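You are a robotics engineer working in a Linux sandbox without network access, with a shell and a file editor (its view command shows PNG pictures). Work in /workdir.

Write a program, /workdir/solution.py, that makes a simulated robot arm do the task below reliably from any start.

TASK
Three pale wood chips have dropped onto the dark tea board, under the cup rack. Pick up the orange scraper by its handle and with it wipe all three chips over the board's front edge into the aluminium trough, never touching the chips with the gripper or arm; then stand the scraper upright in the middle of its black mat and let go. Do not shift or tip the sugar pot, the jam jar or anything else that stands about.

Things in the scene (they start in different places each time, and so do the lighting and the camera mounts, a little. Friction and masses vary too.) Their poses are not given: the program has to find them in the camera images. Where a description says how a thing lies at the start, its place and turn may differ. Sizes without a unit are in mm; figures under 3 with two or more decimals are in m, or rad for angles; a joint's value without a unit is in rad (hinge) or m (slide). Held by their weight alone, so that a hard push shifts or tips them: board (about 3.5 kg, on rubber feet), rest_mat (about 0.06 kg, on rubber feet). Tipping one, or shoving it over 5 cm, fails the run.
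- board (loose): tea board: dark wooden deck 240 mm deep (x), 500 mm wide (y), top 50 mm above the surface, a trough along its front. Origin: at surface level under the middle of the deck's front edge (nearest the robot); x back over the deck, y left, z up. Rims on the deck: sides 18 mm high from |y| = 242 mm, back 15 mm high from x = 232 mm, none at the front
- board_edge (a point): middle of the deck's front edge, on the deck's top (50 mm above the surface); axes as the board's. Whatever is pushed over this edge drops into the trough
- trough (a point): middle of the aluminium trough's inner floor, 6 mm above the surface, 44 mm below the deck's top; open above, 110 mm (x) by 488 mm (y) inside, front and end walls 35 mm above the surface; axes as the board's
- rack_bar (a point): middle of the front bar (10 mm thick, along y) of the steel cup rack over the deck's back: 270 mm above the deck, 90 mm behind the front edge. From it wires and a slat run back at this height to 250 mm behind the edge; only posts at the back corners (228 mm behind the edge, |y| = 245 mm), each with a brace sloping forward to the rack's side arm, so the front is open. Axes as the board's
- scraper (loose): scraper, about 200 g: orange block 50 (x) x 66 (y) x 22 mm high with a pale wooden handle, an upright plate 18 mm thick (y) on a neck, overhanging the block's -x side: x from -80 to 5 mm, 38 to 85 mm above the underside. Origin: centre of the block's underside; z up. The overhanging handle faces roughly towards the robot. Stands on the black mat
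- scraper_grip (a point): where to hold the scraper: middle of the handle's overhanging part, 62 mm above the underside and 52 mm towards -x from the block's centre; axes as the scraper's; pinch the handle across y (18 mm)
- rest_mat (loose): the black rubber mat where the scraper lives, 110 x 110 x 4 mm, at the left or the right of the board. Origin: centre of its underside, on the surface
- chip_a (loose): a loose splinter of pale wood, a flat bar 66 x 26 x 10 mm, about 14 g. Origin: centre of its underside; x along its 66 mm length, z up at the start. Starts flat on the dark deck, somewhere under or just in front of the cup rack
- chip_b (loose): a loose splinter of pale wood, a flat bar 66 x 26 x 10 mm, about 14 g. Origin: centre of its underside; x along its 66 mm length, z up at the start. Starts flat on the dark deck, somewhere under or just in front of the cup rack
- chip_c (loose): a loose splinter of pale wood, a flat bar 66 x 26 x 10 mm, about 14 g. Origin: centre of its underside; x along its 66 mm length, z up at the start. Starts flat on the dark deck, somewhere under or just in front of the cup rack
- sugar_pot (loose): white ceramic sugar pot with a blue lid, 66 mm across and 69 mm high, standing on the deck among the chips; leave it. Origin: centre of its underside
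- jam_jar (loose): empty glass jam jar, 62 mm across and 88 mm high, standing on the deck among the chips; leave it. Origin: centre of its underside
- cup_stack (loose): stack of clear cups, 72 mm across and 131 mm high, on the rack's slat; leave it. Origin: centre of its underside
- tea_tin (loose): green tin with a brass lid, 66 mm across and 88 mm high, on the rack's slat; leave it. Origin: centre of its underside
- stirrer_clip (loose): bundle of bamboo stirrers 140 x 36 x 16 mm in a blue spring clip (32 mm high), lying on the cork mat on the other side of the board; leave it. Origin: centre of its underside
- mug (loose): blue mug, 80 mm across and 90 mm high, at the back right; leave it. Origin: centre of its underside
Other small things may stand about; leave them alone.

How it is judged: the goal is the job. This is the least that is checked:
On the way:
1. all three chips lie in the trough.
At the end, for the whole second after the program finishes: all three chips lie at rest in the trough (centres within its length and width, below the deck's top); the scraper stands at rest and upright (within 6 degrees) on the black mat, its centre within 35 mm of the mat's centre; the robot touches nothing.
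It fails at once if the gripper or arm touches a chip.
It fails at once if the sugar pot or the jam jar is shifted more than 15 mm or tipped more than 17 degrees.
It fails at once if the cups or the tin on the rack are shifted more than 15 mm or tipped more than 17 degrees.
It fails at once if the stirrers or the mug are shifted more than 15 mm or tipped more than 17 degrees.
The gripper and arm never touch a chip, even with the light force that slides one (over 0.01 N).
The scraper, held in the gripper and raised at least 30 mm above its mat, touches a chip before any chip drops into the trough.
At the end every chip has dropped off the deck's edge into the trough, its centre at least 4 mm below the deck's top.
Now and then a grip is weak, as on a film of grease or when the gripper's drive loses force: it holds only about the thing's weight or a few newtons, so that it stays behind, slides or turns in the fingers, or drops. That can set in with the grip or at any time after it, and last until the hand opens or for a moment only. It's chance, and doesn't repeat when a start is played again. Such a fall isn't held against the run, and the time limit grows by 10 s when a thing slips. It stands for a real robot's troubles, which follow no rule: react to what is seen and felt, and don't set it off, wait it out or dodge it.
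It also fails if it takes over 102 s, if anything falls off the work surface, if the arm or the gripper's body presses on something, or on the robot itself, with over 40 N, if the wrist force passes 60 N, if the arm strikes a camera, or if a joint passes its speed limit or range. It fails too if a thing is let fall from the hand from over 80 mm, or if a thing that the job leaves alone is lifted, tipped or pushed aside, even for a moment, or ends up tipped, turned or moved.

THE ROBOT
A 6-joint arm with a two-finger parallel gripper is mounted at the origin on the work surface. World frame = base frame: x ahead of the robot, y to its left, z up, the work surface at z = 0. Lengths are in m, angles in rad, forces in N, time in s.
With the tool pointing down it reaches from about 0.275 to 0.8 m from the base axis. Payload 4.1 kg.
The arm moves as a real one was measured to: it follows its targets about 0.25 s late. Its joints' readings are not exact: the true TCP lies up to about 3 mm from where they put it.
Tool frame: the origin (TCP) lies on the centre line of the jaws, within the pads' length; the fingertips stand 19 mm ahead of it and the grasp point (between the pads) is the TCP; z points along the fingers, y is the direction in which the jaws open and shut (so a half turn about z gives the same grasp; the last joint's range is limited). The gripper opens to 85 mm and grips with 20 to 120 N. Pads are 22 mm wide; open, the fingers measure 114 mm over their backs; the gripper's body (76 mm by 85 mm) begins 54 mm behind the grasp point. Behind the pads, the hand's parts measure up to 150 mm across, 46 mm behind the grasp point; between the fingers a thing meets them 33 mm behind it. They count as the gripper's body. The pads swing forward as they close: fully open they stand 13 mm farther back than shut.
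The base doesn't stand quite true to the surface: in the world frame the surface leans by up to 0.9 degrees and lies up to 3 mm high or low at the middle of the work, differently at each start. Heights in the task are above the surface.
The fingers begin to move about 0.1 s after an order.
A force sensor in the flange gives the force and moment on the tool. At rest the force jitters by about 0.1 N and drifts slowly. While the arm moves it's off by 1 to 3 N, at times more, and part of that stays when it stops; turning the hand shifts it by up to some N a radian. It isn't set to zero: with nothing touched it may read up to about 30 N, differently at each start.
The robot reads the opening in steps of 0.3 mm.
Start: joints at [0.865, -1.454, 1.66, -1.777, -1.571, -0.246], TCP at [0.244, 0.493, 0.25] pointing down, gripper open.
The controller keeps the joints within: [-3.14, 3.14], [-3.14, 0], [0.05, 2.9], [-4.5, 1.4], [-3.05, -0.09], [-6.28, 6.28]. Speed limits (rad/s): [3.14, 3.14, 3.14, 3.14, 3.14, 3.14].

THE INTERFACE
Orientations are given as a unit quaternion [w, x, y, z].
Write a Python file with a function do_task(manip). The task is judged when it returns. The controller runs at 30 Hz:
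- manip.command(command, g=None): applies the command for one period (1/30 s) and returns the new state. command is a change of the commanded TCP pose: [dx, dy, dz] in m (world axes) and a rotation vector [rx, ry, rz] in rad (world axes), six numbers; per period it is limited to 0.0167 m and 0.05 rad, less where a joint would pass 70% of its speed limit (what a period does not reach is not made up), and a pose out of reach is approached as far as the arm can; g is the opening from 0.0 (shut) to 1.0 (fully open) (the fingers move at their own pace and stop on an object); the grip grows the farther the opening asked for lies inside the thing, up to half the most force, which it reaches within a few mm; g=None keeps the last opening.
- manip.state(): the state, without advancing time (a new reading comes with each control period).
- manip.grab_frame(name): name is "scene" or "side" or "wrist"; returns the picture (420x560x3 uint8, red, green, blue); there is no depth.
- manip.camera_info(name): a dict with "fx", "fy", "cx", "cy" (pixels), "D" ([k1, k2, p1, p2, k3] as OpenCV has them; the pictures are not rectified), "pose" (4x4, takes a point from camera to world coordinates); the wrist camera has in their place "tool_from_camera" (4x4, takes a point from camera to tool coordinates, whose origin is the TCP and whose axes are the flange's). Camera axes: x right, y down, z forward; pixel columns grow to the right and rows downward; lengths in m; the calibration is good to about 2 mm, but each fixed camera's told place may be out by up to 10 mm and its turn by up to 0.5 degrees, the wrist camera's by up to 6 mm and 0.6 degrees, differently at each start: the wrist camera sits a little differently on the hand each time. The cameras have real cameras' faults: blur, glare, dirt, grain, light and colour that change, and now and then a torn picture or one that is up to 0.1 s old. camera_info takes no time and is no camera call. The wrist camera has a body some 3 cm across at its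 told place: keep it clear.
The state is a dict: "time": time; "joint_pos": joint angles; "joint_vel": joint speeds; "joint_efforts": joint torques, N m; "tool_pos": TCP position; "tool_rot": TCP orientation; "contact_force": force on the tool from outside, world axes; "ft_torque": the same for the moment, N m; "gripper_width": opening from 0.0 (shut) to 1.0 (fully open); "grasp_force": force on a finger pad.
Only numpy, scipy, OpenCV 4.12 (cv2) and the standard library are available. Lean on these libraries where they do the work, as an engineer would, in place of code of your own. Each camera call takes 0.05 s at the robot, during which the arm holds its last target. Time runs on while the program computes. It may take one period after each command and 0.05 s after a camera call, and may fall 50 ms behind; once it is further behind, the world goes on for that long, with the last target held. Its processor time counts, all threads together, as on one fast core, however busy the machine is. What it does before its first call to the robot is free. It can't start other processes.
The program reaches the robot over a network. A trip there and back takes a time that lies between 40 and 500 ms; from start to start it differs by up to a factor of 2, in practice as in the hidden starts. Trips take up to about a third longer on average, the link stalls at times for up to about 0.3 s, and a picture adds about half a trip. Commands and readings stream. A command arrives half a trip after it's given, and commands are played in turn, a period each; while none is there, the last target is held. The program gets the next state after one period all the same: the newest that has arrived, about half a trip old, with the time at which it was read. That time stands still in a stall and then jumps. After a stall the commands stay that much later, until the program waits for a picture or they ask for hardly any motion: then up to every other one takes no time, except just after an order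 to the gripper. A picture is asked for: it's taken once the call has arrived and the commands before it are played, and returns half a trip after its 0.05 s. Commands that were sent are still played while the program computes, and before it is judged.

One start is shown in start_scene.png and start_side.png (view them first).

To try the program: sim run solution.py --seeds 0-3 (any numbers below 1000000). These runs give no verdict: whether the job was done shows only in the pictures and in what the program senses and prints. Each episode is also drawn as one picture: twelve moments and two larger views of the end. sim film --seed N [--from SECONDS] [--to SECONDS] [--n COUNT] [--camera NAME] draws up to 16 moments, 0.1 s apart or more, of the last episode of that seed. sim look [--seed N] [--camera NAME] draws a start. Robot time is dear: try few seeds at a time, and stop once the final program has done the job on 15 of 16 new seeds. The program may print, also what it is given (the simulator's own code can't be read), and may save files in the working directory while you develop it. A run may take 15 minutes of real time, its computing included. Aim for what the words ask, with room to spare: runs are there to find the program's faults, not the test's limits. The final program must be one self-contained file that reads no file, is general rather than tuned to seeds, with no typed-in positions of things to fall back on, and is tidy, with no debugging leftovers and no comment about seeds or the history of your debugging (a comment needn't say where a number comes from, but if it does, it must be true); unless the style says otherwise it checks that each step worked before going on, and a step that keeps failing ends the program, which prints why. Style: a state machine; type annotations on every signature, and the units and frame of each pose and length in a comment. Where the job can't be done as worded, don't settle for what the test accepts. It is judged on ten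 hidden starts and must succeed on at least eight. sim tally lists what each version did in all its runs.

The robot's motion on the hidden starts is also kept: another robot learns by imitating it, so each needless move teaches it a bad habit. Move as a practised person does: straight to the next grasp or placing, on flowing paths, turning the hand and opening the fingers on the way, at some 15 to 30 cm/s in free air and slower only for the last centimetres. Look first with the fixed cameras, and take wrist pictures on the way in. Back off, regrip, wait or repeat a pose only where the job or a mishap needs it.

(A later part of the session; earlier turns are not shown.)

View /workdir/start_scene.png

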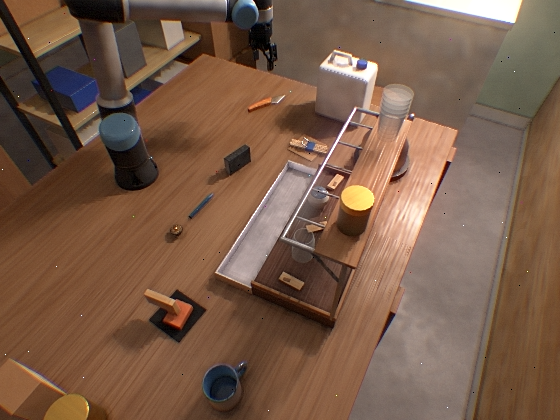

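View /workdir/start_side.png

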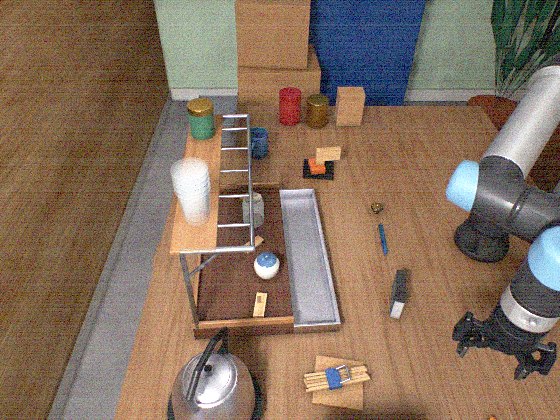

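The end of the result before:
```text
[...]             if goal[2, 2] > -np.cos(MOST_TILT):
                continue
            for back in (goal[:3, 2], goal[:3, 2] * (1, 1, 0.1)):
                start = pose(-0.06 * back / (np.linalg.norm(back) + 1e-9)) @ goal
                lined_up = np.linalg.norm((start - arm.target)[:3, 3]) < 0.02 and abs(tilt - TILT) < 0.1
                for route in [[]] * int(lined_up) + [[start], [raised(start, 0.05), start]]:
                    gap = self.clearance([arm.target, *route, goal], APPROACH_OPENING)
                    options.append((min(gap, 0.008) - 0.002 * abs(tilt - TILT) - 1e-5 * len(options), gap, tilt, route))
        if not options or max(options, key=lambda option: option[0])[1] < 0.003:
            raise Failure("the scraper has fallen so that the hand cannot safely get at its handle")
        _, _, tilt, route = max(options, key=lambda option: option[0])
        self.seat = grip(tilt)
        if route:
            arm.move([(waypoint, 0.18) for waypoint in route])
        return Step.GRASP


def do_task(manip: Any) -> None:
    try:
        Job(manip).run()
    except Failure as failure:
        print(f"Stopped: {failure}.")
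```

```bash
cd /workdir; python3 - <<'E'
from ed import Ed
with Ed('solution.py') as r:
    r("from enum import Enum, auto","from enum import Enum")
    r('"""world_from_tool over the trough, coming from y (m, board frame): before a chip, or else where there is more to see."""','"""world_from_tool over the trough, coming from y (m, board frame): at a chip, or where more is to be seen."""')
    r("        if np.linalg.norm((self.hold - self.seat)[:3, 3]) > 0.005 or abs(tilt_of(self.hold) - tilt_of(self.seat)) > 0.03:\n","        slid = np.linalg.norm((self.hold - self.seat)[:3, 3])    # m\n        if slid > 0.005 or abs(tilt_of(self.hold) - tilt_of(self.seat)) > 0.03:\n")
    r('''        print(f"Stopped with the fingers {1000 * arm.opening:.0f} mm apart, gripping with {arm.state['grasp_force']:.0f} N"
              f" and a push of {np.linalg.norm(arm.push()):.0f} N.")''','''        print(f"Halted: fingers {1000 * arm.opening:.0f} mm apart, grip {arm.state['grasp_force']:.0f} N, "
              f"push {np.linalg.norm(arm.push()):.0f} N.")''')
    r('''            viewpoint = pose((min(x, -0.12), self.lost_at[1], max(z, 0.10)), rotvec_of(grip()))    # board_from_tool
            arm.move([(scene.board.world @ viewpoint, 0.2)])
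''','''            stops = [pose((min(x, -0.12), lane, max(z, 0.10)), rotvec_of(grip())) for lane in (y, self.lost_at[1])]
            arm.move([(scene.board.world @ board_from_tool, 0.2) for board_from_tool in stops])
''')
    r('''                print("A chip is still on the deck after its stroke.")
''','''                print("A chip is still on the deck after its stroke.")
                self.skim = max(self.skim - 0.001, 0.0)
''')
    r.cut("        options = []\n        for tilt in TILT","def do_task",'''        tilt, route = self.plan_regrasp()
        self.seat = grip(tilt)
        if route:
            arm.move([(waypoint, 0.18) for waypoint in route])
        return Step.GRASP

    def plan_regrasp(self) -> tuple[float, list[Array]]:
        """A tilt (rad) for the grip, as near the usual one as there is room for, and world_from_tool poses to it."""
        here = self.arm.target
        best_merit, best = -np.inf, None
        for tilt in TILT + np.arange(-1.0, 1.25, 0.2):
            goal = self.scene.scraper.world @ grip(tilt)
            if goal[2, 2] > -np.cos(MOST_TILT):
                continue
            for way_in in (goal[:3, 2], goal[:3, 2] * (1, 1, 0.1)):    # along the fingers, or nearly level
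                start = pose(-0.06 * way_in / np.linalg.norm(way_in)) @ goal
                routes = [[start], [raised(start, 0.05), start]]
                if np.linalg.norm((start - here)[:3, 3]) < 0.02 and abs(tilt - TILT) < 0.1:
                    routes.insert(0, [])
                for route in routes:
                    gap = self.clearance([here, *route, goal], APPROACH_OPENING)    # m
                    merit = min(gap, 0.008) - 0.002 * abs(tilt - TILT)
                    if gap > 0.003 and merit > best_merit:
                        best_merit, best = merit, (float(tilt), route)
        if best is None:
            raise Failure("the scraper has fallen so that the hand cannot safely get at its handle")
        return best


''')
    r("        score, guess = scan([SCRAPER, ORANGE], [view], view.carrier, guesses, shifts, [])","        _, guess = scan([SCRAPER, ORANGE], [view], view.carrier, guesses, shifts, [])")
    r('''        support = self.refine(views, [self.scraper, self.mat], (4, 2.5))
        return support > 0.6''','''        return self.refine(views, [self.scraper, self.mat], (4, 2.5)) > 0.6''')
    r("    def measured(self) -> Array:\n",'    def measured(self) -> Array:\n        """world_from_tool, as last read."""\n')
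    r("    def look(self, name: str) -> View:\n",'    def look(self, name: str) -> View:\n        """Take a picture and add it to the scene."""\n')
    r("    def look_all(self) -> list[View]:\n",'    def look_all(self) -> list[View]:\n        """Pictures from all cameras with the arm at rest, the wrist camera\'s first."""\n')
    r("        return 0.012 < self.arm.opening < 0.024","        \"\"\"Whether the pads stand about a handle's thickness (m) apart.\"\"\"\n        return 0.012 < self.arm.opening < 0.024")
    r("        stroke = [(self.over_board(-0.01","        # x, y (m, board frame) is the scraper's place behind the chip; waypoints are world_from_tool and m/s.\n        stroke = [(self.over_board(-0.01")
    r("        above = self.home @ pose(rotvec=(0, lean, 0)) @ self.seat\n","        above = self.home @ pose(rotvec=(0, lean, 0)) @ self.seat    # world_from_tool\n")
    r("        goal = scene.scraper.world @ grip() @ pose((0, 0, -STANDOFF))\n","        goal = scene.scraper.world @ grip() @ pose((0, 0, -STANDOFF))    # world_from_tool\n")
    r("        goal = self.scene.scraper.world @ self.seat\n","        goal = self.scene.scraper.world @ self.seat    # world_from_tool\n")
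    r("        down = pose(spot[:3, :3] @ shift) @ arm.target\n","        down = pose(spot[:3, :3] @ shift) @ arm.target    # world_from_tool\n")
    r("        near = inv(scene.surface.world) @ self.home\n","        near = inv(scene.surface.world) @ self.home    # surface_from_scraper\n")
    r("        taken = [spot[1] for spot in (*self.scene.dropped, *self.wiped)]\n","        taken = [spot[1] for spot in (*self.scene.dropped, *self.wiped)]    # m, board y\n")
    r("        x, y, z = scene.on_board(arm.target)[:3, 3]\n","        x, y, z = scene.on_board(arm.target)[:3, 3]    # m, the TCP in the board frame\n")
E
wc -l solution.py; grep -c "def " solution.py; grep "def \|^class" solution.py | sort | uniq -d; python3 -m pyflakes solution.py;  awk 'length>120{print FNR": "$0}' solution.py; sed -n '1,470p' solution.py
```

```bash
cd /workdir; sed -n '470,/^# -* the arm/p' solution.py
```

```text
1460 solution.py
132
    def __init__(self, manip: Any) -> None:
744:             _, guess = scan([CHIP, CHIP_TOP], [view], self.board, guesses, flat_shifts(0.006, 0.006, 0.002), self.solids())
1141:         return [(raised(self.arm.target, min(rise, 0.012)), 0.10), (raised(self.arm.target, 0.7 * rise), 0.22), (out, 0.22)]
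"""Wipe three wood chips off a tea board into its trough with a scraper, then put the scraper back.

The program is a state machine (class Job). It sees by fitting outline models of the known parts to the
pictures of all three cameras at once; the cameras' mounting errors are unknowns of the same fit.

Units: m, rad, s, N, and px for places in a picture. A pose is a 4x4 matrix; `a_from_b` takes points from
frame b to frame a. Frames: world (robot base), surface (the world, leaned and lifted onto the work
surface), board, mat, scraper, chip and tool, all as the task describes them, except that the board frame
here has its origin on the deck's top, in the middle of the front edge.
"""
from __future__ import annotations

import itertools
from dataclasses import dataclass
from enum import Enum
from typing import Any, Callable, Iterable, Sequence

import cv2
import numpy as np
from scipy.spatial.transform import Rotation

Array = np.ndarray
cv2.setNumThreads(1)


class Failure(Exception):
    """A step did not work and trying again will not help."""


# ---------------------------------------------------------------------------------------------- geometry

def pose(xyz: Sequence[float] = (0, 0, 0), rotvec: Sequence[float] = (0, 0, 0)) -> Array:
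    """Pose from a translation (m) and a rotation vector (rad), both in the parent frame."""
    out = np.eye(4)
    out[:3, :3] = cv2.Rodrigues(np.array(rotvec, float))[0]
    out[:3, 3] = xyz
    return out


def level(x: float, y: float, z: float, yaw: float) -> Array:
    """Upright pose at x, y, z (m), turned by yaw (rad), in the parent frame."""
    return pose((x, y, z), (0, 0, yaw))


def inv(a_from_b: Array) -> Array:
    """b_from_a."""
    return np.linalg.inv(a_from_b)


def apply(a_from_b: Array, points: Array) -> Array:
    """Points (m) of frame b in frame a."""
    return points @ a_from_b[:3, :3].T + a_from_b[:3, 3]


def yaw_of(a_from_b: Array) -> float:
    """Heading (rad) of b's x axis in frame a."""
    return float(np.arctan2(a_from_b[1, 0], a_from_b[0, 0]))


def rotvec_of(matrix: Array) -> Array:
    """Rotation vector (rad) of a pose or rotation matrix."""
    return Rotation.from_matrix(matrix[:3, :3]).as_rotvec()


def box(x0: float, x1: float, y0: float, y1: float, z0: float, z1: float) -> Array:
    """Low and high corner (m) of an axis-parallel box given in mm."""
    return np.array([[x0, y0, z0], [x1, y1, z1]], float) / 1000


def grid(*axes: Array) -> Array:
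    """All combinations of the axes' values, one per row."""
    return np.stack(np.meshgrid(*axes, indexing="ij"), -1).reshape(-1, len(axes))


def span(half: float, step: float) -> Array:
    """Values from -half to half, `step` apart and including zero."""
    count = int(round(half / step))
    return np.arange(-count, count + 1) * step


# ------------------------------------------------------------------------------------------ part models

def line_samples(start: Array, end: Array, face: Array, other_face: Array, step: float) -> Array:
    """Samples along an edge, `step` m apart: rows of point (m), tangent, and the normals of its two faces."""
    length = np.linalg.norm(end - start)
    count = int(round(length / step))
    points = start + ((np.arange(count) + 0.5) / max(count, 1))[:, None] * (end - start)
    return np.stack(np.broadcast_arrays(points, (end - start) / length, face, other_face), 1)


def box_samples(corners: Array, step: float) -> Iterable[Array]:
    """Samples of a box's twelve edges, as line_samples gives them; a level face comes second."""
    axes = np.eye(3)
    for (along, a, b), i, j in itertools.product(((0, 1, 2), (1, 0, 2), (2, 0, 1)), (0, 1), (0, 1)):
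        start = corners[0, along] * axes[along] + corners[i, a] * axes[a] + corners[j, b] * axes[b]
        end = start + (corners[1, along] - corners[0, along]) * axes[along]
        yield line_samples(start, end, (2 * i - 1) * axes[a], (2 * j - 1) * axes[b], step)


def line(start: Sequence[float], end: Sequence[float], outward: Sequence[float]) -> Array:
    """Straight piece of outline; its ends are given in mm."""
    return np.array([np.divide(start, 1000), np.divide(end, 1000), outward])


@dataclass
class Shape:
    """What a part looks like, in its own frame (m)."""
    boxes: Sequence[Array] = ()            # outlined, and hiding what lies behind them
    screens: Sequence[Array] = ()          # boxes that only hide
    lines: Sequence[Array] = ()            # outline pieces that show from all sides
    profile: Array | None = None           # solid of revolution, rows: radius, height
    tint: Sequence[float] | None = None    # RGB weights that are higher inside; None: any change of colour
    step: float = 0.006                    # m between outline samples
    creased: bool = False                  # whether the top face stands out from the sides

    def __post_init__(self) -> None:
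        pieces = [line_samples(start, end, outward, np.zeros(3), self.step) for start, end, outward in self.lines]
        pieces += [piece for corners in self.boxes for piece in box_samples(corners, self.step)]
        self.samples = np.concatenate(pieces) if pieces else np.empty((0, 4, 3))

    def outline(self, eye: Array, creases: bool) -> tuple[Array, Array, Array]:
        """Points (m), tangents and outward directions of the edges seen from `eye` (m)."""
        if self.profile is not None:
            return round_outline(self.profile, eye)
        points, tangents, face, other_face = self.samples.transpose(1, 0, 2)
        first, second = (np.sum((eye - points) * normal, 1) > 0 for normal in (face, other_face))
        crease = first & second & (other_face[:, 2] > 0) & (creases and self.creased)
        keep = np.flatnonzero((first != second) | crease | ~other_face.any(1))
        keep = keep[~hidden(points[keep], eye, [*self.boxes, *self.screens])]
        return points[keep], tangents[keep], (face + np.where(crease[:, None], -other_face, other_face))[keep]


DECK_HEIGHT = 0.050        # m above the surface
DECK_HALF_WIDTH = 0.242    # m, board frame, to the side rims
TROUGH_DEPTH = 0.044       # m from the deck's top down to the trough's floor
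TROUGH_LENGTH = 0.110      # m along the board's x
MAT_HEIGHT = 0.004         # m above the surface

BOARD = Shape(
    screens=[box(0, 240, -250, 250, -50, 0), box(0, 240, 242, 250, 0, 18), box(0, 240, -250, -242, 0, 18),
             box(155, 255, -255, 255, 268, 282), box(85, 95, -250, 250, 265, 275),
             box(85, 250, 238, 252, 263, 277), box(85, 250, -252, -238, 263, 277)],
    lines=[line((-115.5, -250, -15), (-115.5, 250, -15), (-1, 0, 0)),
           line((-115.5, 250, -15), (-5, 250, -15), (0, 1, 0)),
           line((-115.5, -250, -15), (-5, -250, -15), (0, -1, 0)),
           line((-0.5, -235, -44), (-0.5, 235, -44), (1, 0, 0))],
    tint=(-0.6, 0.0, 1.0), step=0.010)
DECK_EDGE = Shape(lines=[line((0, -235, 0.5), (0, 235, 0.5), (1, 0, 0))], tint=BOARD.tint, step=0.010)
MAT = Shape(boxes=[box(-55, 55, -55, 55, 0, 4)], tint=(-0.5, -0.4, -0.1), step=0.008)
# The block's rounded edges make it look a little smaller than it is.
BLOCK = box(-24.6, 24.6, -32.5, 32.5, 0, 22)
NECK, HANDLE = box(-25, 5, -9, 9, 22, 38), box(-80, 5, -9, 9, 38, 85)
SCRAPER = Shape(boxes=[BLOCK, NECK, HANDLE], step=0.005, creased=True)
ORANGE = Shape(boxes=[BLOCK], screens=[NECK, HANDLE], tint=(1.0, -1.2, 0.0), step=0.004)
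CHIP = Shape(boxes=[box(-33, 33, -13, 13, 0, 10)], tint=(0.4, 0.5, 0.1), creased=True)
CHIP_TOP = Shape(boxes=[box(-33, 33, -13, 13, 9.9, 10)], tint=CHIP.tint)
PALE_WOOD = np.float32([0.1, 1.0, -0.5])    # RGB weights that set a chip off from the deck, glare and grey metal
POT = Shape(profile=np.array([[22, 0], [31, 12], [33, 28], [27, 50], [20, 56]]) / 1000,
            screens=[box(-33, 33, -33, 33, 8, 52), box(-22, 22, -22, 22, 0, 69)],
            tint=(-0.2, 0.3, 0.8))
JAR = Shape(profile=np.array([[30, 0], [31, 35], [31, 70], [27.5, 78], [27.5, 88]]) / 1000, tint=(-0.3, 0.6, 0.7))
SCRAPER_POINTS = SCRAPER.samples[:, 0]    # m, scraper frame
# What the hand and the scraper must keep out of, board frame: deck, rims, trough walls, floor, rack, braces.
FIXTURES = np.array([
    box(0, 240, -250, 250, -50, 0), box(0, 240, 242, 250, 0, 18), box(0, 240, -250, -242, 0, 18),
    box(232, 240, -250, 250, 0, 15), box(-116, -110, -250, 250, -50, -15), box(-116, 0, 244, 250, -50, -15),
    box(-116, 0, -250, -244, -50, -15), box(-116, 0, -250, 250, -50, -44), box(-900, 900, -900, 900, -90, -50),
    box(85, 250, -250, 250, 265, 420), box(140, 235, 240, 250, 150, 270), box(140, 235, -250, -240, 150, 270)])
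# Tips of the open finger pads, tool frame.
PADS = Shape(lines=[piece for side in (-1, 1) for piece in (
    line((11, 43.5 * side, 6), (11, 49.5 * side, 6), (0, 0, 1)),
    line((9, 42.5 * side, 6), (-8, 42.5 * side, 6), (0, -side, 0)),
    line((-11, 42.5 * side, 2), (-11, 42.5 * side, -22), (0, -side, 0)),
    line((11, 50 * side, 5), (11, 50 * side, -4), (0, side, 0)))], step=0.001)


def hand_boxes(opening: float) -> list[Array]:
    """Boxes (m, tool frame) round the parts of the gripper, its pads `opening` m apart."""
    half = opening * 500
    tip = 19 - 13 * (opening / 0.085) ** 2
    fingers = [box(-13, 13, half - 1, half + 20, -45, tip + 1), box(-21, 21, half - 8, half + 34, -70, tip - 42)]
    mirrored = [np.sort(part * [1, -1, 1], axis=0) for part in fingers]
    return fingers + mirrored + [box(-38, 38, -70, 70, -110, -62)]


def hand_points(opening: float) -> Array:
    """Points (m, tool frame) that span the gripper, the wrist behind it and the wrist camera."""
    boxes = hand_boxes(opening) + [box(-42, 42, -42, 42, -310, -110), box(61, 91, -30, 1, -139, -109)]
    return np.concatenate([piece[:, 0] for corners in boxes for piece in box_samples(corners, 0.015)]
                          + [grid(*corners.T) for corners in boxes])


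def box_gap(points: Array, boxes: Array) -> float:
    """Least distance (m) from the points to the boxes; zero if one is inside."""
    outside = np.maximum(boxes[:, :1] - points, points - boxes[:, 1:]).clip(0)
    return float(np.sqrt((outside ** 2).sum(-1).min()))


def cylinder_gap(points: Array, foot: Array, radius: float, height: float) -> float:
    """Least distance (m) from the points to an upright cylinder standing at `foot`."""
    offset = points - foot
    return float(np.hypot((np.hypot(*offset[:, :2].T) - radius).clip(0), (offset[:, 2] - height).clip(0)).min())


def ground(points: Array) -> Array:
    """Height (m, board frame) of the board or the surface under each point."""
    low = FIXTURES[FIXTURES[:, 1, 2] < 0.1]
    over = ((points[:, :2] >= low[:, :1, :2]) & (points[:, :2] <= low[:, 1:, :2])).all(-1)
    return np.where(over, low[:, 1:, 2], -DECK_HEIGHT).max(0)


def round_outline(profile: Array, eye: Array) -> tuple[Array, Array, Array]:
    """Silhouette of a solid of revolution seen from `eye` (m, its frame), as Shape.outline gives it."""
    heights = np.linspace(0, profile[-1, 1], 12)
    radii = np.interp(heights, profile[:, 1], profile[:, 0])
    angles = np.linspace(0, 2 * np.pi, 40, endpoint=False)
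    rings = np.stack([np.outer(radii, np.cos(angles)), np.outer(radii, np.sin(angles)),
                      np.outer(heights, np.ones_like(angles))], -1).reshape(-1, 3)
    centre = rings.mean(0)
    gaze = (centre - eye) / np.linalg.norm(centre - eye)
    across = np.cross(gaze, (0.01, 0.0, 1.0))
    rays = rings - eye
    flat = rays @ np.column_stack([across, np.cross(gaze, across)]) / (rays @ gaze)[:, None]
    hull = rings[cv2.convexHull(flat.astype(np.float32), returnPoints=False).ravel()]
    hull = np.vstack([hull, hull[:1]])
    arc = np.r_[0, np.cumsum(np.linalg.norm(np.diff(hull, axis=0), axis=1))]
    points = np.column_stack([np.interp(np.linspace(0, arc[-1], 48, endpoint=False), arc, c) for c in hull.T])
    return points, np.roll(points, -1, 0) - np.roll(points, 1, 0), points - centre


def hidden(points: Array, eye: Array, boxes: Sequence[Array]) -> Array:
    """Which points (m) a box hides from `eye`; all in the boxes' frame."""
    if not len(boxes):
        return np.zeros(len(points), bool)
    corners = np.array(boxes) + [[2e-4], [-2e-4]]
    low, high = (corners - eye).transpose(1, 2, 0)[..., None] / (points - eye + 1e-12).T[:, None]
    enter, leave = np.minimum(low, high).max(0), np.maximum(low, high).min(0)
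    return ((enter < leave) & (enter < 1) & (leave > 0)).any(0)


# ---------------------------------------------------------------------------------------- the model fit

EDGE_NOISE = 1.5    # px, spread of one edge sample


class Link:
    """A pose in its parent's frame (the world if there is none) with an uncertain correction."""

    def __init__(self, parent: Link | None, guess: Array, sigma: Sequence[float],
                 shape: Shape | None = None) -> None:
        self.parent, self.guess, self.shape = parent, guess, shape
        self.sigma = np.array(sigma, float)    # prior spread of the correction; 0 holds that part fixed
        self.correction = np.zeros(6)          # m and rad, in the guessed frame

    @property
    def local(self) -> Array:
        """parent_from_link."""
        return self.guess @ pose(self.correction[:3], self.correction[3:])

    @property
    def world(self) -> Array:
        """world_from_link."""
        return self.parent.world @ self.local if self.parent else self.local

    def chain(self) -> list[Link]:
        return (self.parent.chain() if self.parent else []) + [self]

    def attached(self, shape: Shape) -> Link:
        """Another shape, rigidly in the same frame."""
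        return Link(self, np.eye(4), np.zeros(6), shape)


def planar(place: float, turn: float) -> tuple[float, ...]:
    """Spread (m, rad) of a thing that stands on a plane."""
    return place, place, 0, 0, 0, turn


def spatial(place: float, turn: float) -> tuple[float, ...]:
    """Spread (m, rad) of a free pose."""
    return (place,) * 3 + (turn,) * 3


class View:
    """One picture and the camera that took it."""

    def __init__(self, image: Array, info: dict[str, Any], carrier: Link, mount: Link | None = None,
                 hand: Sequence[Array] = ()) -> None:
        self.image = cv2.GaussianBlur(image.astype(np.float32), (0, 0), 0.8)
        self.focal = np.float32([info["fx"], info["fy"]])     # px
        self.centre = np.float32([info["cx"], info["cy"]])    # px
        self.distortion = np.float32(info["D"])
        self.carrier = carrier    # a fixed camera, or the tool when this picture was taken
        self.mount = mount        # the wrist camera in the tool frame
        self.hand = hand          # boxes (m, tool frame) that hide part of the picture
        self.matches: dict[Link, Match] = {}

    @property
    def camera(self) -> Array:
        """world_from_camera."""
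        return self.carrier.world @ self.mount.local if self.mount else self.carrier.world

    def project(self, points: Array) -> Array:
        """Pixels of points (m, camera frame)."""
        flat = points[..., :2] / np.maximum(points[..., 2:], 1e-3)
        if self.distortion.any():
            k1, k2, p1, p2, k3 = self.distortion
            x, y = flat[..., 0], flat[..., 1]
            r2 = np.minimum(x * x + y * y, 1.5)
            gain = 1 + r2 * (k1 + r2 * (k2 + r2 * k3))
            flat = np.stack([x * gain + 2 * p1 * x * y + p2 * (r2 + 2 * x * x),
                             y * gain + 2 * p2 * x * y + p1 * (r2 + 2 * y * y)], -1)
        return flat * self.focal + self.centre

    def inside(self, pixels: Array, margin: float = 3.0) -> Array:
        height, width = self.image.shape[:2]
        u, v = pixels[..., 0], pixels[..., 1]
        return (u > margin) & (v > margin) & (u < width - 1 - margin) & (v < height - 1 - margin)

    def colours(self, pixels: Array) -> Array:
        """RGB values at a 2-D array of pixels."""
        return cv2.remap(self.image, np.ascontiguousarray(pixels, np.float32), None, cv2.INTER_LINEAR,
                         borderMode=cv2.BORDER_REPLICATE)

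    def contrast(self, inner: Array, outer: Array, tint: Sequence[float] | None) -> Array:
        """How much the inner pixels stand out from the outer ones, as a share of their brightness."""
        a, b = self.colours(inner), self.colours(outer)
        light = (a + b) @ np.full(3, 1 / 6, np.float32) + 25
        if tint is None:
            return np.sqrt((a - b) ** 2 @ np.full(3, 1 / 3, np.float32)) / light
        return (a - b) @ np.array(tint, np.float32) / light

    def covered(self, points: Array, others: Iterable[Link]) -> Array:
        """Which points (m, world) the hand or one of the other parts hides."""
        eye = self.camera[:3, 3]
        out = np.zeros(len(points), bool)
        blockers = [(link, [*link.shape.boxes, *link.shape.screens]) for link in others]
        for link, boxes in [(self.carrier, self.hand), *blockers]:
            if len(boxes):
                link_from_world = inv(link.world)
                out |= hidden(apply(link_from_world, points), apply(link_from_world, eye), boxes)
        return out

    def outline(self, shape: Shape, world_from_part: Array, others: Iterable[Link],
                creases: bool = False) -> tuple[Array, Array, Array]:
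        """A part's outline: points (m, its frame), outward normals in the picture, and which are in sight."""
        camera_from_part = inv(self.camera) @ world_from_part
        points, tangents, outwards = shape.outline(inv(camera_from_part)[:3, 3], creases)
        pixels, along, outward = self.project(apply(camera_from_part, np.stack(
            [points, points + 1e-4 * tangents, points + 1e-4 * outwards])))
        normals = (along - pixels)[:, ::-1] * (1, -1)
        normals *= (np.sign(np.sum(normals * (outward - pixels), 1)) / (np.hypot(*normals.T) + 1e-12))[:, None]
        seen = self.inside(pixels)
        if shape is not PADS:
            seen &= ~self.covered(apply(world_from_part, points), others)
        return points, normals, seen

    def top_view(self, world_from_plane: Array, xs: Array, ys: Array) -> Array:
        """The picture laid onto a plane: rows follow xs, columns ys (m, the plane's frame)."""
        points = grid(xs, ys, np.zeros(1)).reshape(len(xs), len(ys), 3)
        return self.colours(self.project(apply(inv(self.camera) @ world_from_plane, points)))


@dataclass
class Match:
    """Edges of one part found in one picture."""
    points: Array      # m, the part's frame
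    normals: Array     # unit vectors in the picture
    pixels: Array      # px, where each point's edge was found
    weights: Array     # 0 to 1
    hits: Array        # 0 to 1: whether the edge was where it was expected

    @property
    def support(self) -> float:
        """Share of the outline in sight that lies on an edge."""
        return float(self.hits.mean())

    @property
    def weaker_support(self) -> float:
        """The same for the upright or the level edges, whichever fit worse: a part slid along its length shows here."""
        upright = np.abs(self.normals[:, 0]) > np.abs(self.normals[:, 1])
        return min(float(self.hits[group].sum() / (group.sum() + 1)) for group in (upright, ~upright))


def match_edges(view: View, part: Link, others: Sequence[Link], radius: float, shift: Array = np.eye(4)) -> None:
    """Look for the part's edges within `radius` px of where its pose, moved by `shift` (world), puts them."""
    world_from_part = shift @ part.world
    others = [link for link in others if link is not part]
    points, normals, seen = view.outline(part.shape, world_from_part, others, creases=view.mount is not None)
    view.matches.pop(part, None)
    if seen.sum() < 6:
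        return
    points, normals = points[seen], normals[seen]
    pixels = view.project(apply(inv(view.camera) @ world_from_part, points))
    offsets = span(radius, 0.5)
    probes = pixels[:, None] + offsets[:, None] * normals[:, None]
    strength = view.contrast(probes - normals[:, None], probes + normals[:, None], part.shape.tint)
    peak = np.zeros_like(strength, bool)
    peak[:, 1:-1] = (strength[:, 1:-1] >= strength[:, :-2]) & (strength[:, 1:-1] > strength[:, 2:])
    best = np.argmax(peak * strength * np.exp(-(offsets / radius) ** 2), 1).clip(1, len(offsets) - 2)
    rows = np.arange(len(points))
    before, top, after = (strength[rows, best + k] for k in (-1, 0, 1))
    found = offsets[best] + np.clip(0.25 * (after - before) / (2 * top - before - after + 1e-9), -0.25, 0.25)
    weights = peak[rows, best] * np.clip((top - 0.02) / 0.08, 0, 1)
    view.matches[part] = Match(points, normals, pixels + found[:, None] * normals, weights,
                               weights * (np.abs(found) < 1.5))


def adjust(views: Sequence[View], tolerance: float, free: Sequence[Link] | None = None) -> None:
    """One robust Gauss-Newton step on all matches; misses beyond `tolerance` px count for little."""
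    terms = [(view, part, match) for view in views for part, match in view.matches.items()
             if free is None or part in free]
    links = {link: None for view, part, _ in terms for link in (*part.chain(), view.carrier, view.mount) if link}
    worlds = {link: link.world for link in links}
    slots = {link: 6 * k for k, link in enumerate(link for link in free or links if link.sigma.any())}
    if not slots:
        return
    prior = 1 / np.maximum(np.concatenate([link.sigma for link in slots]), 1e-7) ** 2
    normal = np.diag(prior)
    gradient = -prior * np.concatenate([link.correction for link in slots])
    for view, part, match in terms:
        camera = worlds[view.carrier] @ worlds[view.mount] if view.mount else worlds[view.carrier]
        points = apply(worlds[part], match.points)
        local = apply(inv(camera), points)
        miss = np.sum((match.pixels - view.project(local)) * match.normals, 1)
        slope = match.normals * view.focal / local[:, 2:]
        slope = np.column_stack([slope, -np.sum(slope * local[:, :2], 1) / local[:, 2]]) @ camera[:3, :3].T
        movers = [(link, worlds[link], 1) for link in part.chain()]
        movers += [(view.carrier, worlds[view.carrier], -1), (view.mount, camera, -1)]
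        jacobian = np.zeros((len(points), len(prior)))
        for link, frame, sign in movers:
            if link in slots:
                axes = frame[:3, :3] @ pose(rotvec=-link.correction[3:])[:3, :3]
                twist = np.hstack([slope @ axes, np.cross(points - frame[:3, 3], slope) @ axes])
                jacobian[:, slots[link]:slots[link] + 6] += sign * twist
        weights = match.weights / (1 + (miss / tolerance) ** 2) ** 2 / EDGE_NOISE ** 2
        used = np.flatnonzero(jacobian.any(0))
        normal[np.ix_(used, used)] += jacobian[:, used].T @ (weights[:, None] * jacobian[:, used])
        gradient += jacobian.T @ (weights * miss)
    change = np.linalg.solve(normal, gradient)
    for link, slot in slots.items():
        link.correction += change[slot:slot + 6]


def scan(shapes: Sequence[Shape], views: Sequence[View], parent: Link, guesses: Sequence[Array], shifts: Array,
         others: Sequence[Link], width: float = 1.5) -> tuple[float, Array]:
    """Try each guess (parent_from_part) at each shift (m, parent frame): the best score (0 to 1) and pose.

    The score is the mean contrast across the shapes' outlines, `width` px to either side.
    """
    world_from_parent = parent.world
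    best = -1.0, guesses[0]
    for guess in guesses:
        total, count = np.zeros(len(shifts)), 1.0
        for view, shape in itertools.product(views, shapes):
            points, normals, seen = view.outline(shape, world_from_parent @ guess, others)
            trust = 1.0 if view.mount else 0.4
            count += trust * (seen.sum() + 0.15 * (~seen).sum())
            if seen.any():
                camera_from_parent = inv(view.camera) @ world_from_parent
                spots = apply(camera_from_parent @ guess, points[seen]).astype(np.float32)
                pixels = view.project(spots + (shifts @ camera_from_parent[:3, :3].T).astype(np.float32)[:, None])
                offset = (width * normals[seen]).astype(np.float32)
                contrast = view.contrast(pixels - offset, pixels + offset, shape.tint)
                total += trust * np.tanh(contrast / 0.2).sum(1)
        k = int(np.argmax(total))
        if total[k] / count > best[0]:
            best = float(total[k] / count), pose(shifts[k]) @ guess
    return best
```

```text

def flat_shifts(half_x: float, half_y: float, step: float) -> Array:
    """Grid of level shifts (m)."""
    return grid(span(half_x, step), span(half_y, step), np.zeros(1))


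def ring_kernel(inner: Sequence[float], outer: Sequence[float], yaw: float, cell: float) -> Array:
    """Averaging kernel over the area between two rectangles (half sizes in m), `cell` m per element."""
    axis = span(np.hypot(*outer), cell)
    points = np.abs(apply(level(0, 0, 0, -yaw), grid(axis, axis, np.zeros(1)))[:, :2])
    mask = (points <= outer).all(1) & ~(points < inner).all(1)
    return (mask / mask.sum()).reshape(len(axis), len(axis)).astype(np.float32)


def peak_of(score: Array, xs: Array, ys: Array) -> tuple[float, float, float]:
    """Highest score of a top view and its x, y (m)."""
    row, column = np.unravel_index(np.argmax(score), score.shape)
    return float(score[row, column]), float(xs[row]), float(ys[column])


# -------------------------------------------------------------------------------------------- the scene

class Scene:
    """Where everything is, as far as the pictures so far tell."""

    def __init__(self, wrist_info: dict[str, Any]) -> None:
        # The surface's origin only centres the searches and the lean on the arm's working range.
        self.surface = Link(None, pose((0.55, 0, 0)), (0, 0, 0.002, 0.008, 0.008, 0))
        self.mount = Link(None, np.array(wrist_info["tool_from_camera"]), spatial(0.004, 0.005))
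        self.views: list[View] = []
        self.board: Link | None = None
        self.mat: Link | None = None
        self.scraper: Link | None = None
        self.vessels: list[Link] = []    # the pot and the jar
        self.chips: list[Link] = []      # those on the deck
        self.evidence: dict[Link, float] = {}    # each chip's likeness, summed over the pictures
        self.dropped: list[Array] = []   # m, board frame: chips seen in the trough

    def solids(self) -> list[Link]:
        """The parts that hide others."""
        return [link for link in (self.board, self.scraper, *self.vessels) if link]

    def on_board(self, world_from_part: Array) -> Array:
        """board_from_part."""
        return inv(self.board.world) @ world_from_part

    def refine(self, views: Sequence[View], parts: Sequence[Link], radii: Sequence[float] = (3, 2.5),
               only: Sequence[Link] | None = None) -> float:
        """Fit parts to pictures within `radii` px, moving `only` some links if given: the first part's support."""
        for radius in radii:
            for view, part in itertools.product(views, parts):
                match_edges(view, part, self.solids(), radius)
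            for share in (0.8, 0.5):
                adjust(self.views, share * radius, only)
        return max((view.matches[parts[0]].support for view in views if parts[0] in view.matches), default=0.0)

    def align(self, view: View, found: dict[Link, Array]) -> None:
        """Pull the fit towards where a search has found parts in a new picture (parent_from_part)."""
        for part, guess in found.items():
            match_edges(view, part, self.solids(), 3, part.parent.world @ guess @ inv(part.world))
        for tolerance in (30, 4):
            adjust(self.views, tolerance)

    def forget(self, part: Link) -> None:
        for view in self.views:
            view.matches.pop(part, None)

    def discard(self, view: View) -> None:
        """Take a bad picture out of the fit."""
        self.views.remove(view)
        for tolerance in (30, 4, 2):
            adjust(self.views, tolerance)

    def clearance(self, points: Array, of_hand: bool) -> float:
        """Least distance (m) from points (world) to the pot and jar; the hand's also to the board and chips."""
        points = apply(inv(self.board.world), points)
        gaps = [cylinder_gap(points, vessel.local[:3, 3], *vessel.shape.profile.max(0)) for vessel in self.vessels]
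        if of_hand:
            gaps.append(box_gap(points, FIXTURES))
            gaps += [cylinder_gap(points, chip.local[:3, 3], 0.036, 0.015) for chip in self.chips]
            gaps += [cylinder_gap(points, spot, 0.030, 0.030) for spot in self.dropped]
        return min(gaps)

    # The cameras, the board and the mat

    def calibrate_wrist(self, view: View) -> bool:
        """Find how the wrist camera sits on the hand, from the open finger pads in its picture."""
        shifts = grid(span(0.009, 0.001), span(0.009, 0.001), span(0.008, 0.002))
        _, offset = scan([PADS], [view], view.carrier, [np.eye(4)], shifts, [])
        self.mount.correction[:3] -= self.mount.guess[:3, :3].T @ offset[:3, 3]
        return self.refine([view], [view.carrier.attached(PADS)]) > 0.5

    def find_board(self, views: Sequence[View]) -> bool:
        """Find the board by its trough, a long grey patch in brown surroundings."""
        cell = 0.008
        xs, ys = span(0.33, cell), span(0.50, cell)    # m, surface frame
        grey = np.zeros((len(xs), len(ys)), np.float32)
        for view in views:
            top = view.top_view(self.surface.world @ pose((0, 0, 0.03)), xs, ys)
            share = (top[..., 2] - top[..., 0]) / (top.sum(2) / 3 + 25)
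            grey += np.clip(share / -np.median(share), -1, -0.2)
        found = []
        for yaw in span(0.30, 0.03):
            patch = cv2.filter2D(grey, -1, ring_kernel((0, 0), (0.052, 0.24), yaw, cell))
            around = cv2.filter2D(grey, -1, ring_kernel((0.06, 0.25), (0.09, 0.29), yaw, cell))
            found.append((*peak_of(patch - around, xs, ys), yaw))
        _, x, y, yaw = max(found)
        guess = level(x, y, DECK_HEIGHT, yaw) @ pose((TROUGH_LENGTH / 2, 0, 0))
        self.board = Link(self.surface, guess, planar(0.03, 0.1), BOARD)
        edge = self.board.attached(DECK_EDGE)
        behind = [view for view in views if self.on_board(view.camera)[0, 3] > 0]
        for radius in (9, 6, 4, 2.5):
            for view in behind:
                match_edges(view, edge, [self.board], radius)
            self.refine(views, [self.board], (radius,))
        return sum(view.matches[self.board].support for view in views if self.board in view.matches) > 0.6 * len(views)

    def find_mat(self, views: Sequence[View]) -> bool:
        """Find the mat, a black square with an orange middle beside the board, and the scraper on it."""
        cell = 0.004
        xs, ys = span(0.30, cell) - 0.05, span(0.58, cell)    # m, surface frame
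        kernels = [ring_kernel(inner, outer, 0, cell) for inner, outer in (
            ((0, 0), (0.02, 0.02)), ((0.036, 0.036), (0.05, 0.05)), ((0.07, 0.07), (0.085, 0.085)))]
        score = np.zeros((len(xs), len(ys)), np.float32)
        for view in views:
            red = np.log(view.top_view(self.surface.world @ pose((0, 0, 0.01)), xs, ys)[..., 0] + 25)
            middle, ring, around = (cv2.filter2D(red, -1, kernel) for kernel in kernels)
            score += np.minimum(around - ring, middle - ring).clip(0)
        spots = apply(inv(self.board.local), grid(xs, ys, np.zeros(1)))
        beside = (np.abs(spots[:, 1]) > 0.28) & (np.abs(spots[:, 0] + 0.05) < 0.2)
        _, x, y = peak_of(score * beside.reshape(score.shape), xs, ys)

        _, guess = scan([MAT], views, self.surface, [level(x, y, 0, yaw) for yaw in span(0.75, 0.125)],
                        flat_shifts(0.024, 0.024, 0.004), [self.board], 2.0)
        self.mat = Link(self.surface, guess, planar(0.02, 0.3), MAT)
        guesses = [level(*guess[:2, 3], MAT_HEIGHT, yaw) for yaw in span(1.2, 0.12)]
        _, guess = scan([SCRAPER], views, self.surface, guesses, flat_shifts(0.021, 0.021, 0.0035), [self.board])
        self.scraper = Link(self.surface, guess, planar(0.02, 0.3), SCRAPER)
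        return self.refine(views, [self.scraper, self.mat], (4, 2.5)) > 0.6

    # The scraper

    def sight_standing(self, view: View, near: Array) -> bool:
        """Fix from a wrist picture the pose of the scraper standing on the mat near `near` (surface_from_scraper)."""
        guesses = [near @ level(0, 0, 0, yaw) for yaw in span(0.1, 0.1)]
        score, guess = scan([SCRAPER, ORANGE], [view], self.surface, guesses, flat_shifts(0.027, 0.027, 0.003),
                            [self.board], 2.0)
        if score < 0.45:
            return False
        self.align(view, {self.scraper: guess})
        self.refine([view], [self.scraper, self.mat])
        return self.scraper_fits(view)

    def scraper_fits(self, view: View) -> bool:
        match = view.matches.get(self.scraper)
        return match is not None and match.support > 0.55 and match.weaker_support > 0.45

    def sight_held(self, view: View, expected: Array) -> bool:
        """Whether the scraper still sits in the hand about as `expected` (tool_from_scraper) says."""
        guesses = [pose(rotvec=(0, -turn, 0)) @ expected for turn in (0, 0.05, 0.10)]
        shifts = grid(span(0.003, 0.001), np.zeros(1), span(0.002, 0.002))
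        _, guess = scan([SCRAPER, ORANGE], [view], view.carrier, guesses, shifts, [])
        slip = Link(view.carrier, np.eye(4), (0.002, 0, 0.002, 0, 0.03, 0))    # about the pads' middle
        slip.correction = np.r_[(guess @ inv(expected))[:3, 3], rotvec_of(guess @ inv(expected))]
        self.scraper = Link(slip, expected, np.zeros(6), SCRAPER)
        self.refine([view], [self.scraper], only=[self.scraper, slip])
        return self.scraper_fits(view)

    def find_held(self, views: Sequence[View], expected: Array) -> bool:
        """Search for a scraper that has turned or slid between the pads. The wrist picture comes first."""
        carrier = views[0].carrier
        hand = carrier.attached(Shape(screens=views[0].hand))
        guesses = [pose(rotvec=(0, -turn, 0)) @ expected for turn in np.arange(-0.5, 1.3, 0.08)]
        shifts = grid(span(0.036, 0.003), np.zeros(1), span(0.024, 0.004) + 0.016)
        score, guess = scan([SCRAPER, ORANGE], views, carrier, guesses, shifts, [self.board, hand], 2.0)
        self.forget(self.scraper)
        self.scraper = Link(carrier, guess, (0.005, 0, 0.005, 0, 0.08, 0), SCRAPER)
        support = self.refine(views, [self.scraper], only=[self.scraper])
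        self.forget(self.scraper)
        return score > 0.38 and support > 0.6

    def orange_map(self, views: Sequence[View], xs: Array, ys: Array) -> Array:
        """How much the pictures show of an orange block lying at xs by ys (m, board frame)."""
        spots = grid(xs, ys, np.zeros(1))
        spots[:, 2] = ground(spots) + 0.020
        orange = np.zeros((len(xs), len(ys)), np.float32)
        for view in views:
            pixels = view.project(apply(inv(view.camera) @ self.board.world, spots)).reshape(*orange.shape, 2)
            rgb = view.colours(pixels)
            share = rgb @ np.float32(ORANGE.tint) / (rgb.mean(2) + 25)
            orange += (share - np.percentile(share, 85)).clip(0) * view.inside(pixels) * (1.0 if view.mount else 0.6)
        return cv2.GaussianBlur(orange, (0, 0), 0.016 / (xs[1] - xs[0]))

    def orange_spot(self, views: Sequence[View]) -> Array:
        """The most orange place (m, board frame) along the scraper's whole way."""
        xs, ys = span(0.22, 0.005), span(0.52, 0.005)
        _, x, y = peak_of(self.orange_map(views, xs, ys), xs, ys)
        return np.array([x, y, 0.0])

    def find_loose(self, views: Sequence[View], near: Array) -> bool:
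        """Search around `near` (m, board frame) for the scraper, however it lies. The wrist picture comes first."""
        xs, ys = near[0] + span(0.16, 0.004), near[1] + span(0.20, 0.004)    # m, board frame
        orange = self.orange_map(views, xs, ys)
        others = [self.board, views[0].carrier.attached(Shape(screens=views[0].hand)), *self.vessels]
        upright = [(0, 0, 0)]
        toppled = [(0, pitch, 0) for pitch in (-0.3, -0.6, 0.3, 0.6, 1.0, 1.45, 1.88)]
        toppled += [(side * roll, 0, 0) for side in (-1, 1) for roll in (0.3, 0.7, 1.5, 1.94)]
        best = 0.0, np.eye(4)
        for _ in range(2):
            _, x, y = peak_of(orange, xs, ys)
            orange[np.hypot(xs[:, None] - x, ys - y) < 0.03] = 0
            for leans in (upright, toppled):
                if best[0] < 0.68:
                    best = max(best, self.fit_loose(views, others, x, y, leans), key=lambda item: item[0])
        self.scraper = Link(self.board, best[1], spatial(0.01, 0.15), SCRAPER)
        return best[0] > 0.5

    def fit_loose(self, views: Sequence[View], others: Sequence[Link], x: float, y: float,
                  leans: Sequence[Sequence[float]]) -> tuple[float, Array]:
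        """Best score and board_from_scraper with the block near x, y (m, board frame), tipped by one of `leans`."""
        found = []
        for lean, yaw in itertools.product(leans, np.arange(24) * np.pi / 12):
            guess = level(x, y, 0, yaw) @ pose(rotvec=lean) @ pose(-BLOCK.mean(0))
            points = apply(guess, SCRAPER_POINTS)
            # The block's place is only roughly known, so rest it on the lowest ground close by.
            lift = min(np.max(ground(points + (shift, 0, 0)) - points[:, 2]) for shift in span(0.016, 0.016))
            found.append(scan([SCRAPER, ORANGE], views[:1], self.board, [pose((0, 0, lift)) @ guess],
                              flat_shifts(0.024, 0.024, 0.004), others, 3.0))
        fitted = []
        for _, guess in sorted(found, key=lambda item: -item[0])[:3 + len(leans) // 2]:
            nudged = [guess @ level(0, 0, 0, yaw) for yaw in span(0.1, 0.1)]
            shifts = grid(span(0.009, 0.003), span(0.009, 0.003), span(0.008, 0.004))
            _, guess = scan([SCRAPER, ORANGE], views, self.board, nudged, shifts, others, 2.0)
            self.scraper = Link(self.board, guess, spatial(0.01, 0.1), SCRAPER)
            self.refine(views, [self.scraper], (4, 3, 2.5), only=[self.scraper])
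            self.forget(self.scraper)
            fitted.append(scan([SCRAPER, ORANGE], views, self.board, [self.scraper.local], np.zeros((1, 3)), others))
        return max(fitted, key=lambda item: item[0])

    # The deck and the trough

    def find_vessel(self, shape: Shape, views: Sequence[View], taken: Sequence[Link]) -> Link:
        """Search the deck for the pot or the jar, away from other parts."""
        found = []
        for y in span(0.2, 0.05):
            centre = np.array([0.10, y, 0])    # m, board frame
            shifts = flat_shifts(0.069, 0.024, 0.003)
            for link in taken:
                shifts = shifts[np.linalg.norm(centre + shifts - link.local[:3, 3], axis=1) > 0.05]
            if len(shifts):
                found.append(scan([shape], views, self.board, [pose(centre)], shifts, [self.board, self.scraper], 2.0))
        return Link(self.board, max(found, key=lambda item: item[0])[1], planar(0.01, 0), shape)

    def in_sight(self, view: View, points: Array) -> Array:
        """Which points (m, board frame) the picture shows."""
        points = apply(self.board.world, points)
        return view.inside(view.project(apply(inv(view.camera), points))) & ~view.covered(points, self.solids())

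    def find_chips(self, view: View) -> list[tuple[float, Array]]:
        """The chips on the deck that a picture shows (likeness, board_from_chip), best first."""
        cell = 0.005
        xs, ys = np.arange(0.0, 0.22, cell), span(0.23, cell)    # m, board frame
        top = view.top_view(self.board.world @ pose((0, 0, 0.010)), xs, ys)
        yellow = top @ PALE_WOOD / (np.median(top) + 25)
        pale = cv2.GaussianBlur(yellow, (0, 0), 0.008 / cell) - cv2.GaussianBlur(yellow, (0, 0), 0.03 / cell)
        pale *= self.in_sight(view, grid(xs, ys, np.array([0.010]))).reshape(pale.shape)
        found: list[tuple[float, Array]] = []
        for _ in range(5):
            height, x, y = peak_of(pale, xs, ys)
            if height < (0.11 if view.mount else 0.05):
                break
            guesses = [level(x, y, 0, yaw) for yaw in np.arange(8) * np.pi / 8]
            _, guess = scan([CHIP_TOP], [view], self.board, guesses, flat_shifts(0.016, 0.016, 0.004), [self.board], 3)
            guesses = [guess @ level(0, 0, 0, yaw) for yaw in span(0.13, 0.13)]
            _, guess = scan([CHIP, CHIP_TOP], [view], self.board, guesses, flat_shifts(0.006, 0.006, 0.002), self.solids())
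            for centre in ((x, y), guess[:2, 3]):
                pale[np.hypot(xs[:, None] - centre[0], ys - centre[1]) < 0.04] = 0
            score = self.chip_likeness(view, guess)
            if score > 0.2 and all(np.linalg.norm(guess[:2, 3] - other[:2, 3]) > 0.045 for _, other in found):
                found.append((score, guess))
        return sorted(found, key=lambda item: -item[0])[:3]

    def chip_likeness(self, view: View, board_from_chip: Array) -> float:
        """How much paler and yellower a chip's top would be than the deck on at least three of its sides."""
        along, across = span(0.027, 0.0045), span(0.009, 0.0045)    # m, chip frame
        patches = [grid(along, across, np.array([0.010]))]
        patches += [grid(along, np.array([side * 0.024]), np.array([0.005])) for side in (-1, 1)]
        patches += [grid(np.array([side * 0.044]), across, np.array([0.005])) for side in (-1, 1)]
        points = apply(board_from_chip, np.vstack(patches))
        patch = np.repeat(np.arange(len(patches)), [len(rows) for rows in patches])
        seen = self.in_sight(view, points) & (points[:, 0] > 0)
        rgb = view.colours(view.project(apply(inv(view.camera) @ self.board.world, points[None])))[0]
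        shade = rgb @ PALE_WOOD
        face, *sides = (np.median(shade[seen & (patch == k)]) if seen[patch == k].mean() > 0.4 else None
                        for k in range(len(patches)))
        red, _, blue = np.median(rgb[patch == 0], 0)
        if face is None or (red < 240 and blue > 0.85 * red):    # out of sight, or grey like the trough
            return 0.0
        return float(sorted(0.0 if side is None else (face - side) / ((face + side) / 2 + 25) for side in sides)[1])

    def add_chip(self, board_from_chip: Array) -> Link:
        self.chips.append(Link(self.board, board_from_chip, planar(0.01, 0.3), CHIP))
        return self.chips[-1]

    def keep_likeliest(self, count: int) -> None:
        """Keep the `count` chips with the most evidence, and any other that has been seen beyond doubt."""
        ranked = sorted(self.chips, key=lambda chip: -self.evidence[chip])
        self.chips = [chip for rank, chip in enumerate(ranked) if rank < count or self.evidence[chip] > 0.35]

    def note_chips(self, side: View, least: float) -> None:
        """Add the chips in a picture of the side camera whose likeness is above `least`, as weak evidence."""
        for likeness, guess in self.find_chips(side):
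            if likeness > least:
                self.evidence[self.add_chip(guess)] = 0.4 * min(likeness, 0.6)

    def first_look_at_deck(self, side: View) -> None:
        """Find what the side camera can see of the pot, the chips and the jar."""
        self.vessels.append(self.find_vessel(POT, [side], []))
        self.note_chips(side, least=0.0)
        self.vessels.append(self.find_vessel(JAR, [side], [*self.vessels, *self.chips]))
        parts = [*self.chips, *self.vessels]
        self.refine([side], parts, (2.5,), only=parts)

    def survey_deck(self, view: View, side: View) -> list[Link] | None:
        """Update the deck from a wrist picture: the chips it shows, or None if the picture makes no sense."""
        known = list(self.chips)
        found: dict[Link, Array] = {}
        likeness: dict[Link, float] = {}
        for score, guess in self.find_chips(view):
            chip = next((c for c in known if np.linalg.norm(c.local[:2, 3] - guess[:2, 3]) < 0.025), None)
            chip = chip or self.add_chip(guess)
            found[chip] = guess @ level(0, 0, 0, np.pi * (abs(yaw_of(inv(chip.local) @ guess)) > np.pi / 2))
            likeness[chip] = score
        self.align(view, found)
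        self.refine([view], [self.board, *found, *self.vessels], (4, 2.5))
        supports = [view.matches[part].support for part in (self.board, *found, *self.vessels) if part in view.matches]
        if max(supports, default=0.0) < 0.45:
            self.chips = known
            return None
        for chip, score in likeness.items():
            self.evidence[chip] = self.evidence.get(chip, 0.0) + score
        for k, vessel in enumerate(self.vessels):
            match = view.matches.get(vessel)
            if match and len(match.points) > 30 and match.support < 0.5:
                self.vessels[k] = self.better_vessel(vessel, [view, side], [*found, *self.vessels[:k]])
        return list(found)

    def better_vessel(self, vessel: Link, views: Sequence[View], taken: Sequence[Link]) -> Link:
        """The pot or jar as it is, or in a new place if the pictures clearly favour that."""
        rival = self.find_vessel(vessel.shape, views, taken)
        old, new = (scan([link.shape], views, self.board, [link.local], np.zeros((1, 3)), [self.board], 2.0)[0]
                    for link in (vessel, rival))
        if new < old + 0.2:
            return vessel
        self.forget(vessel)
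        self.refine(views, [rival], only=[rival])
        return rival

    def survey_trough(self, view: View) -> None:
        """Note the chips that a picture shows in the trough: yellow patches on its grey floor."""
        cell = 0.004
        xs, ys = np.arange(-0.100, -0.004, cell), span(0.236, cell)    # m, board frame
        z = 0.008 - TROUGH_DEPTH
        top = view.top_view(self.board.world @ pose((0, 0, z)), xs, ys)
        seen = self.in_sight(view, grid(xs, ys, np.array([z]))).reshape(top.shape[:2])
        if not seen.any():
            return
        yellow = (top[..., 0] - top[..., 2]) / (top.mean(2) + 25)
        mask = (seen & (yellow > np.median(yellow[seen]) + 0.18)).astype(np.uint8)
        _, _, stats, centres = cv2.connectedComponentsWithStats(cv2.morphologyEx(mask, cv2.MORPH_OPEN, np.ones((4, 4))))
        for area, (column, row) in zip(stats[1:, cv2.CC_STAT_AREA] * cell ** 2, centres[1:]):
            spot = np.array([xs[0] + row * cell, ys[0] + column * cell, -TROUGH_DEPTH])
            if 0.0005 < area < 0.006 and all(np.linalg.norm(spot - other) > 0.04 for other in self.dropped):
                self.dropped.append(spot)


# ---------------------------------------------------------------------------------------------- the arm
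```

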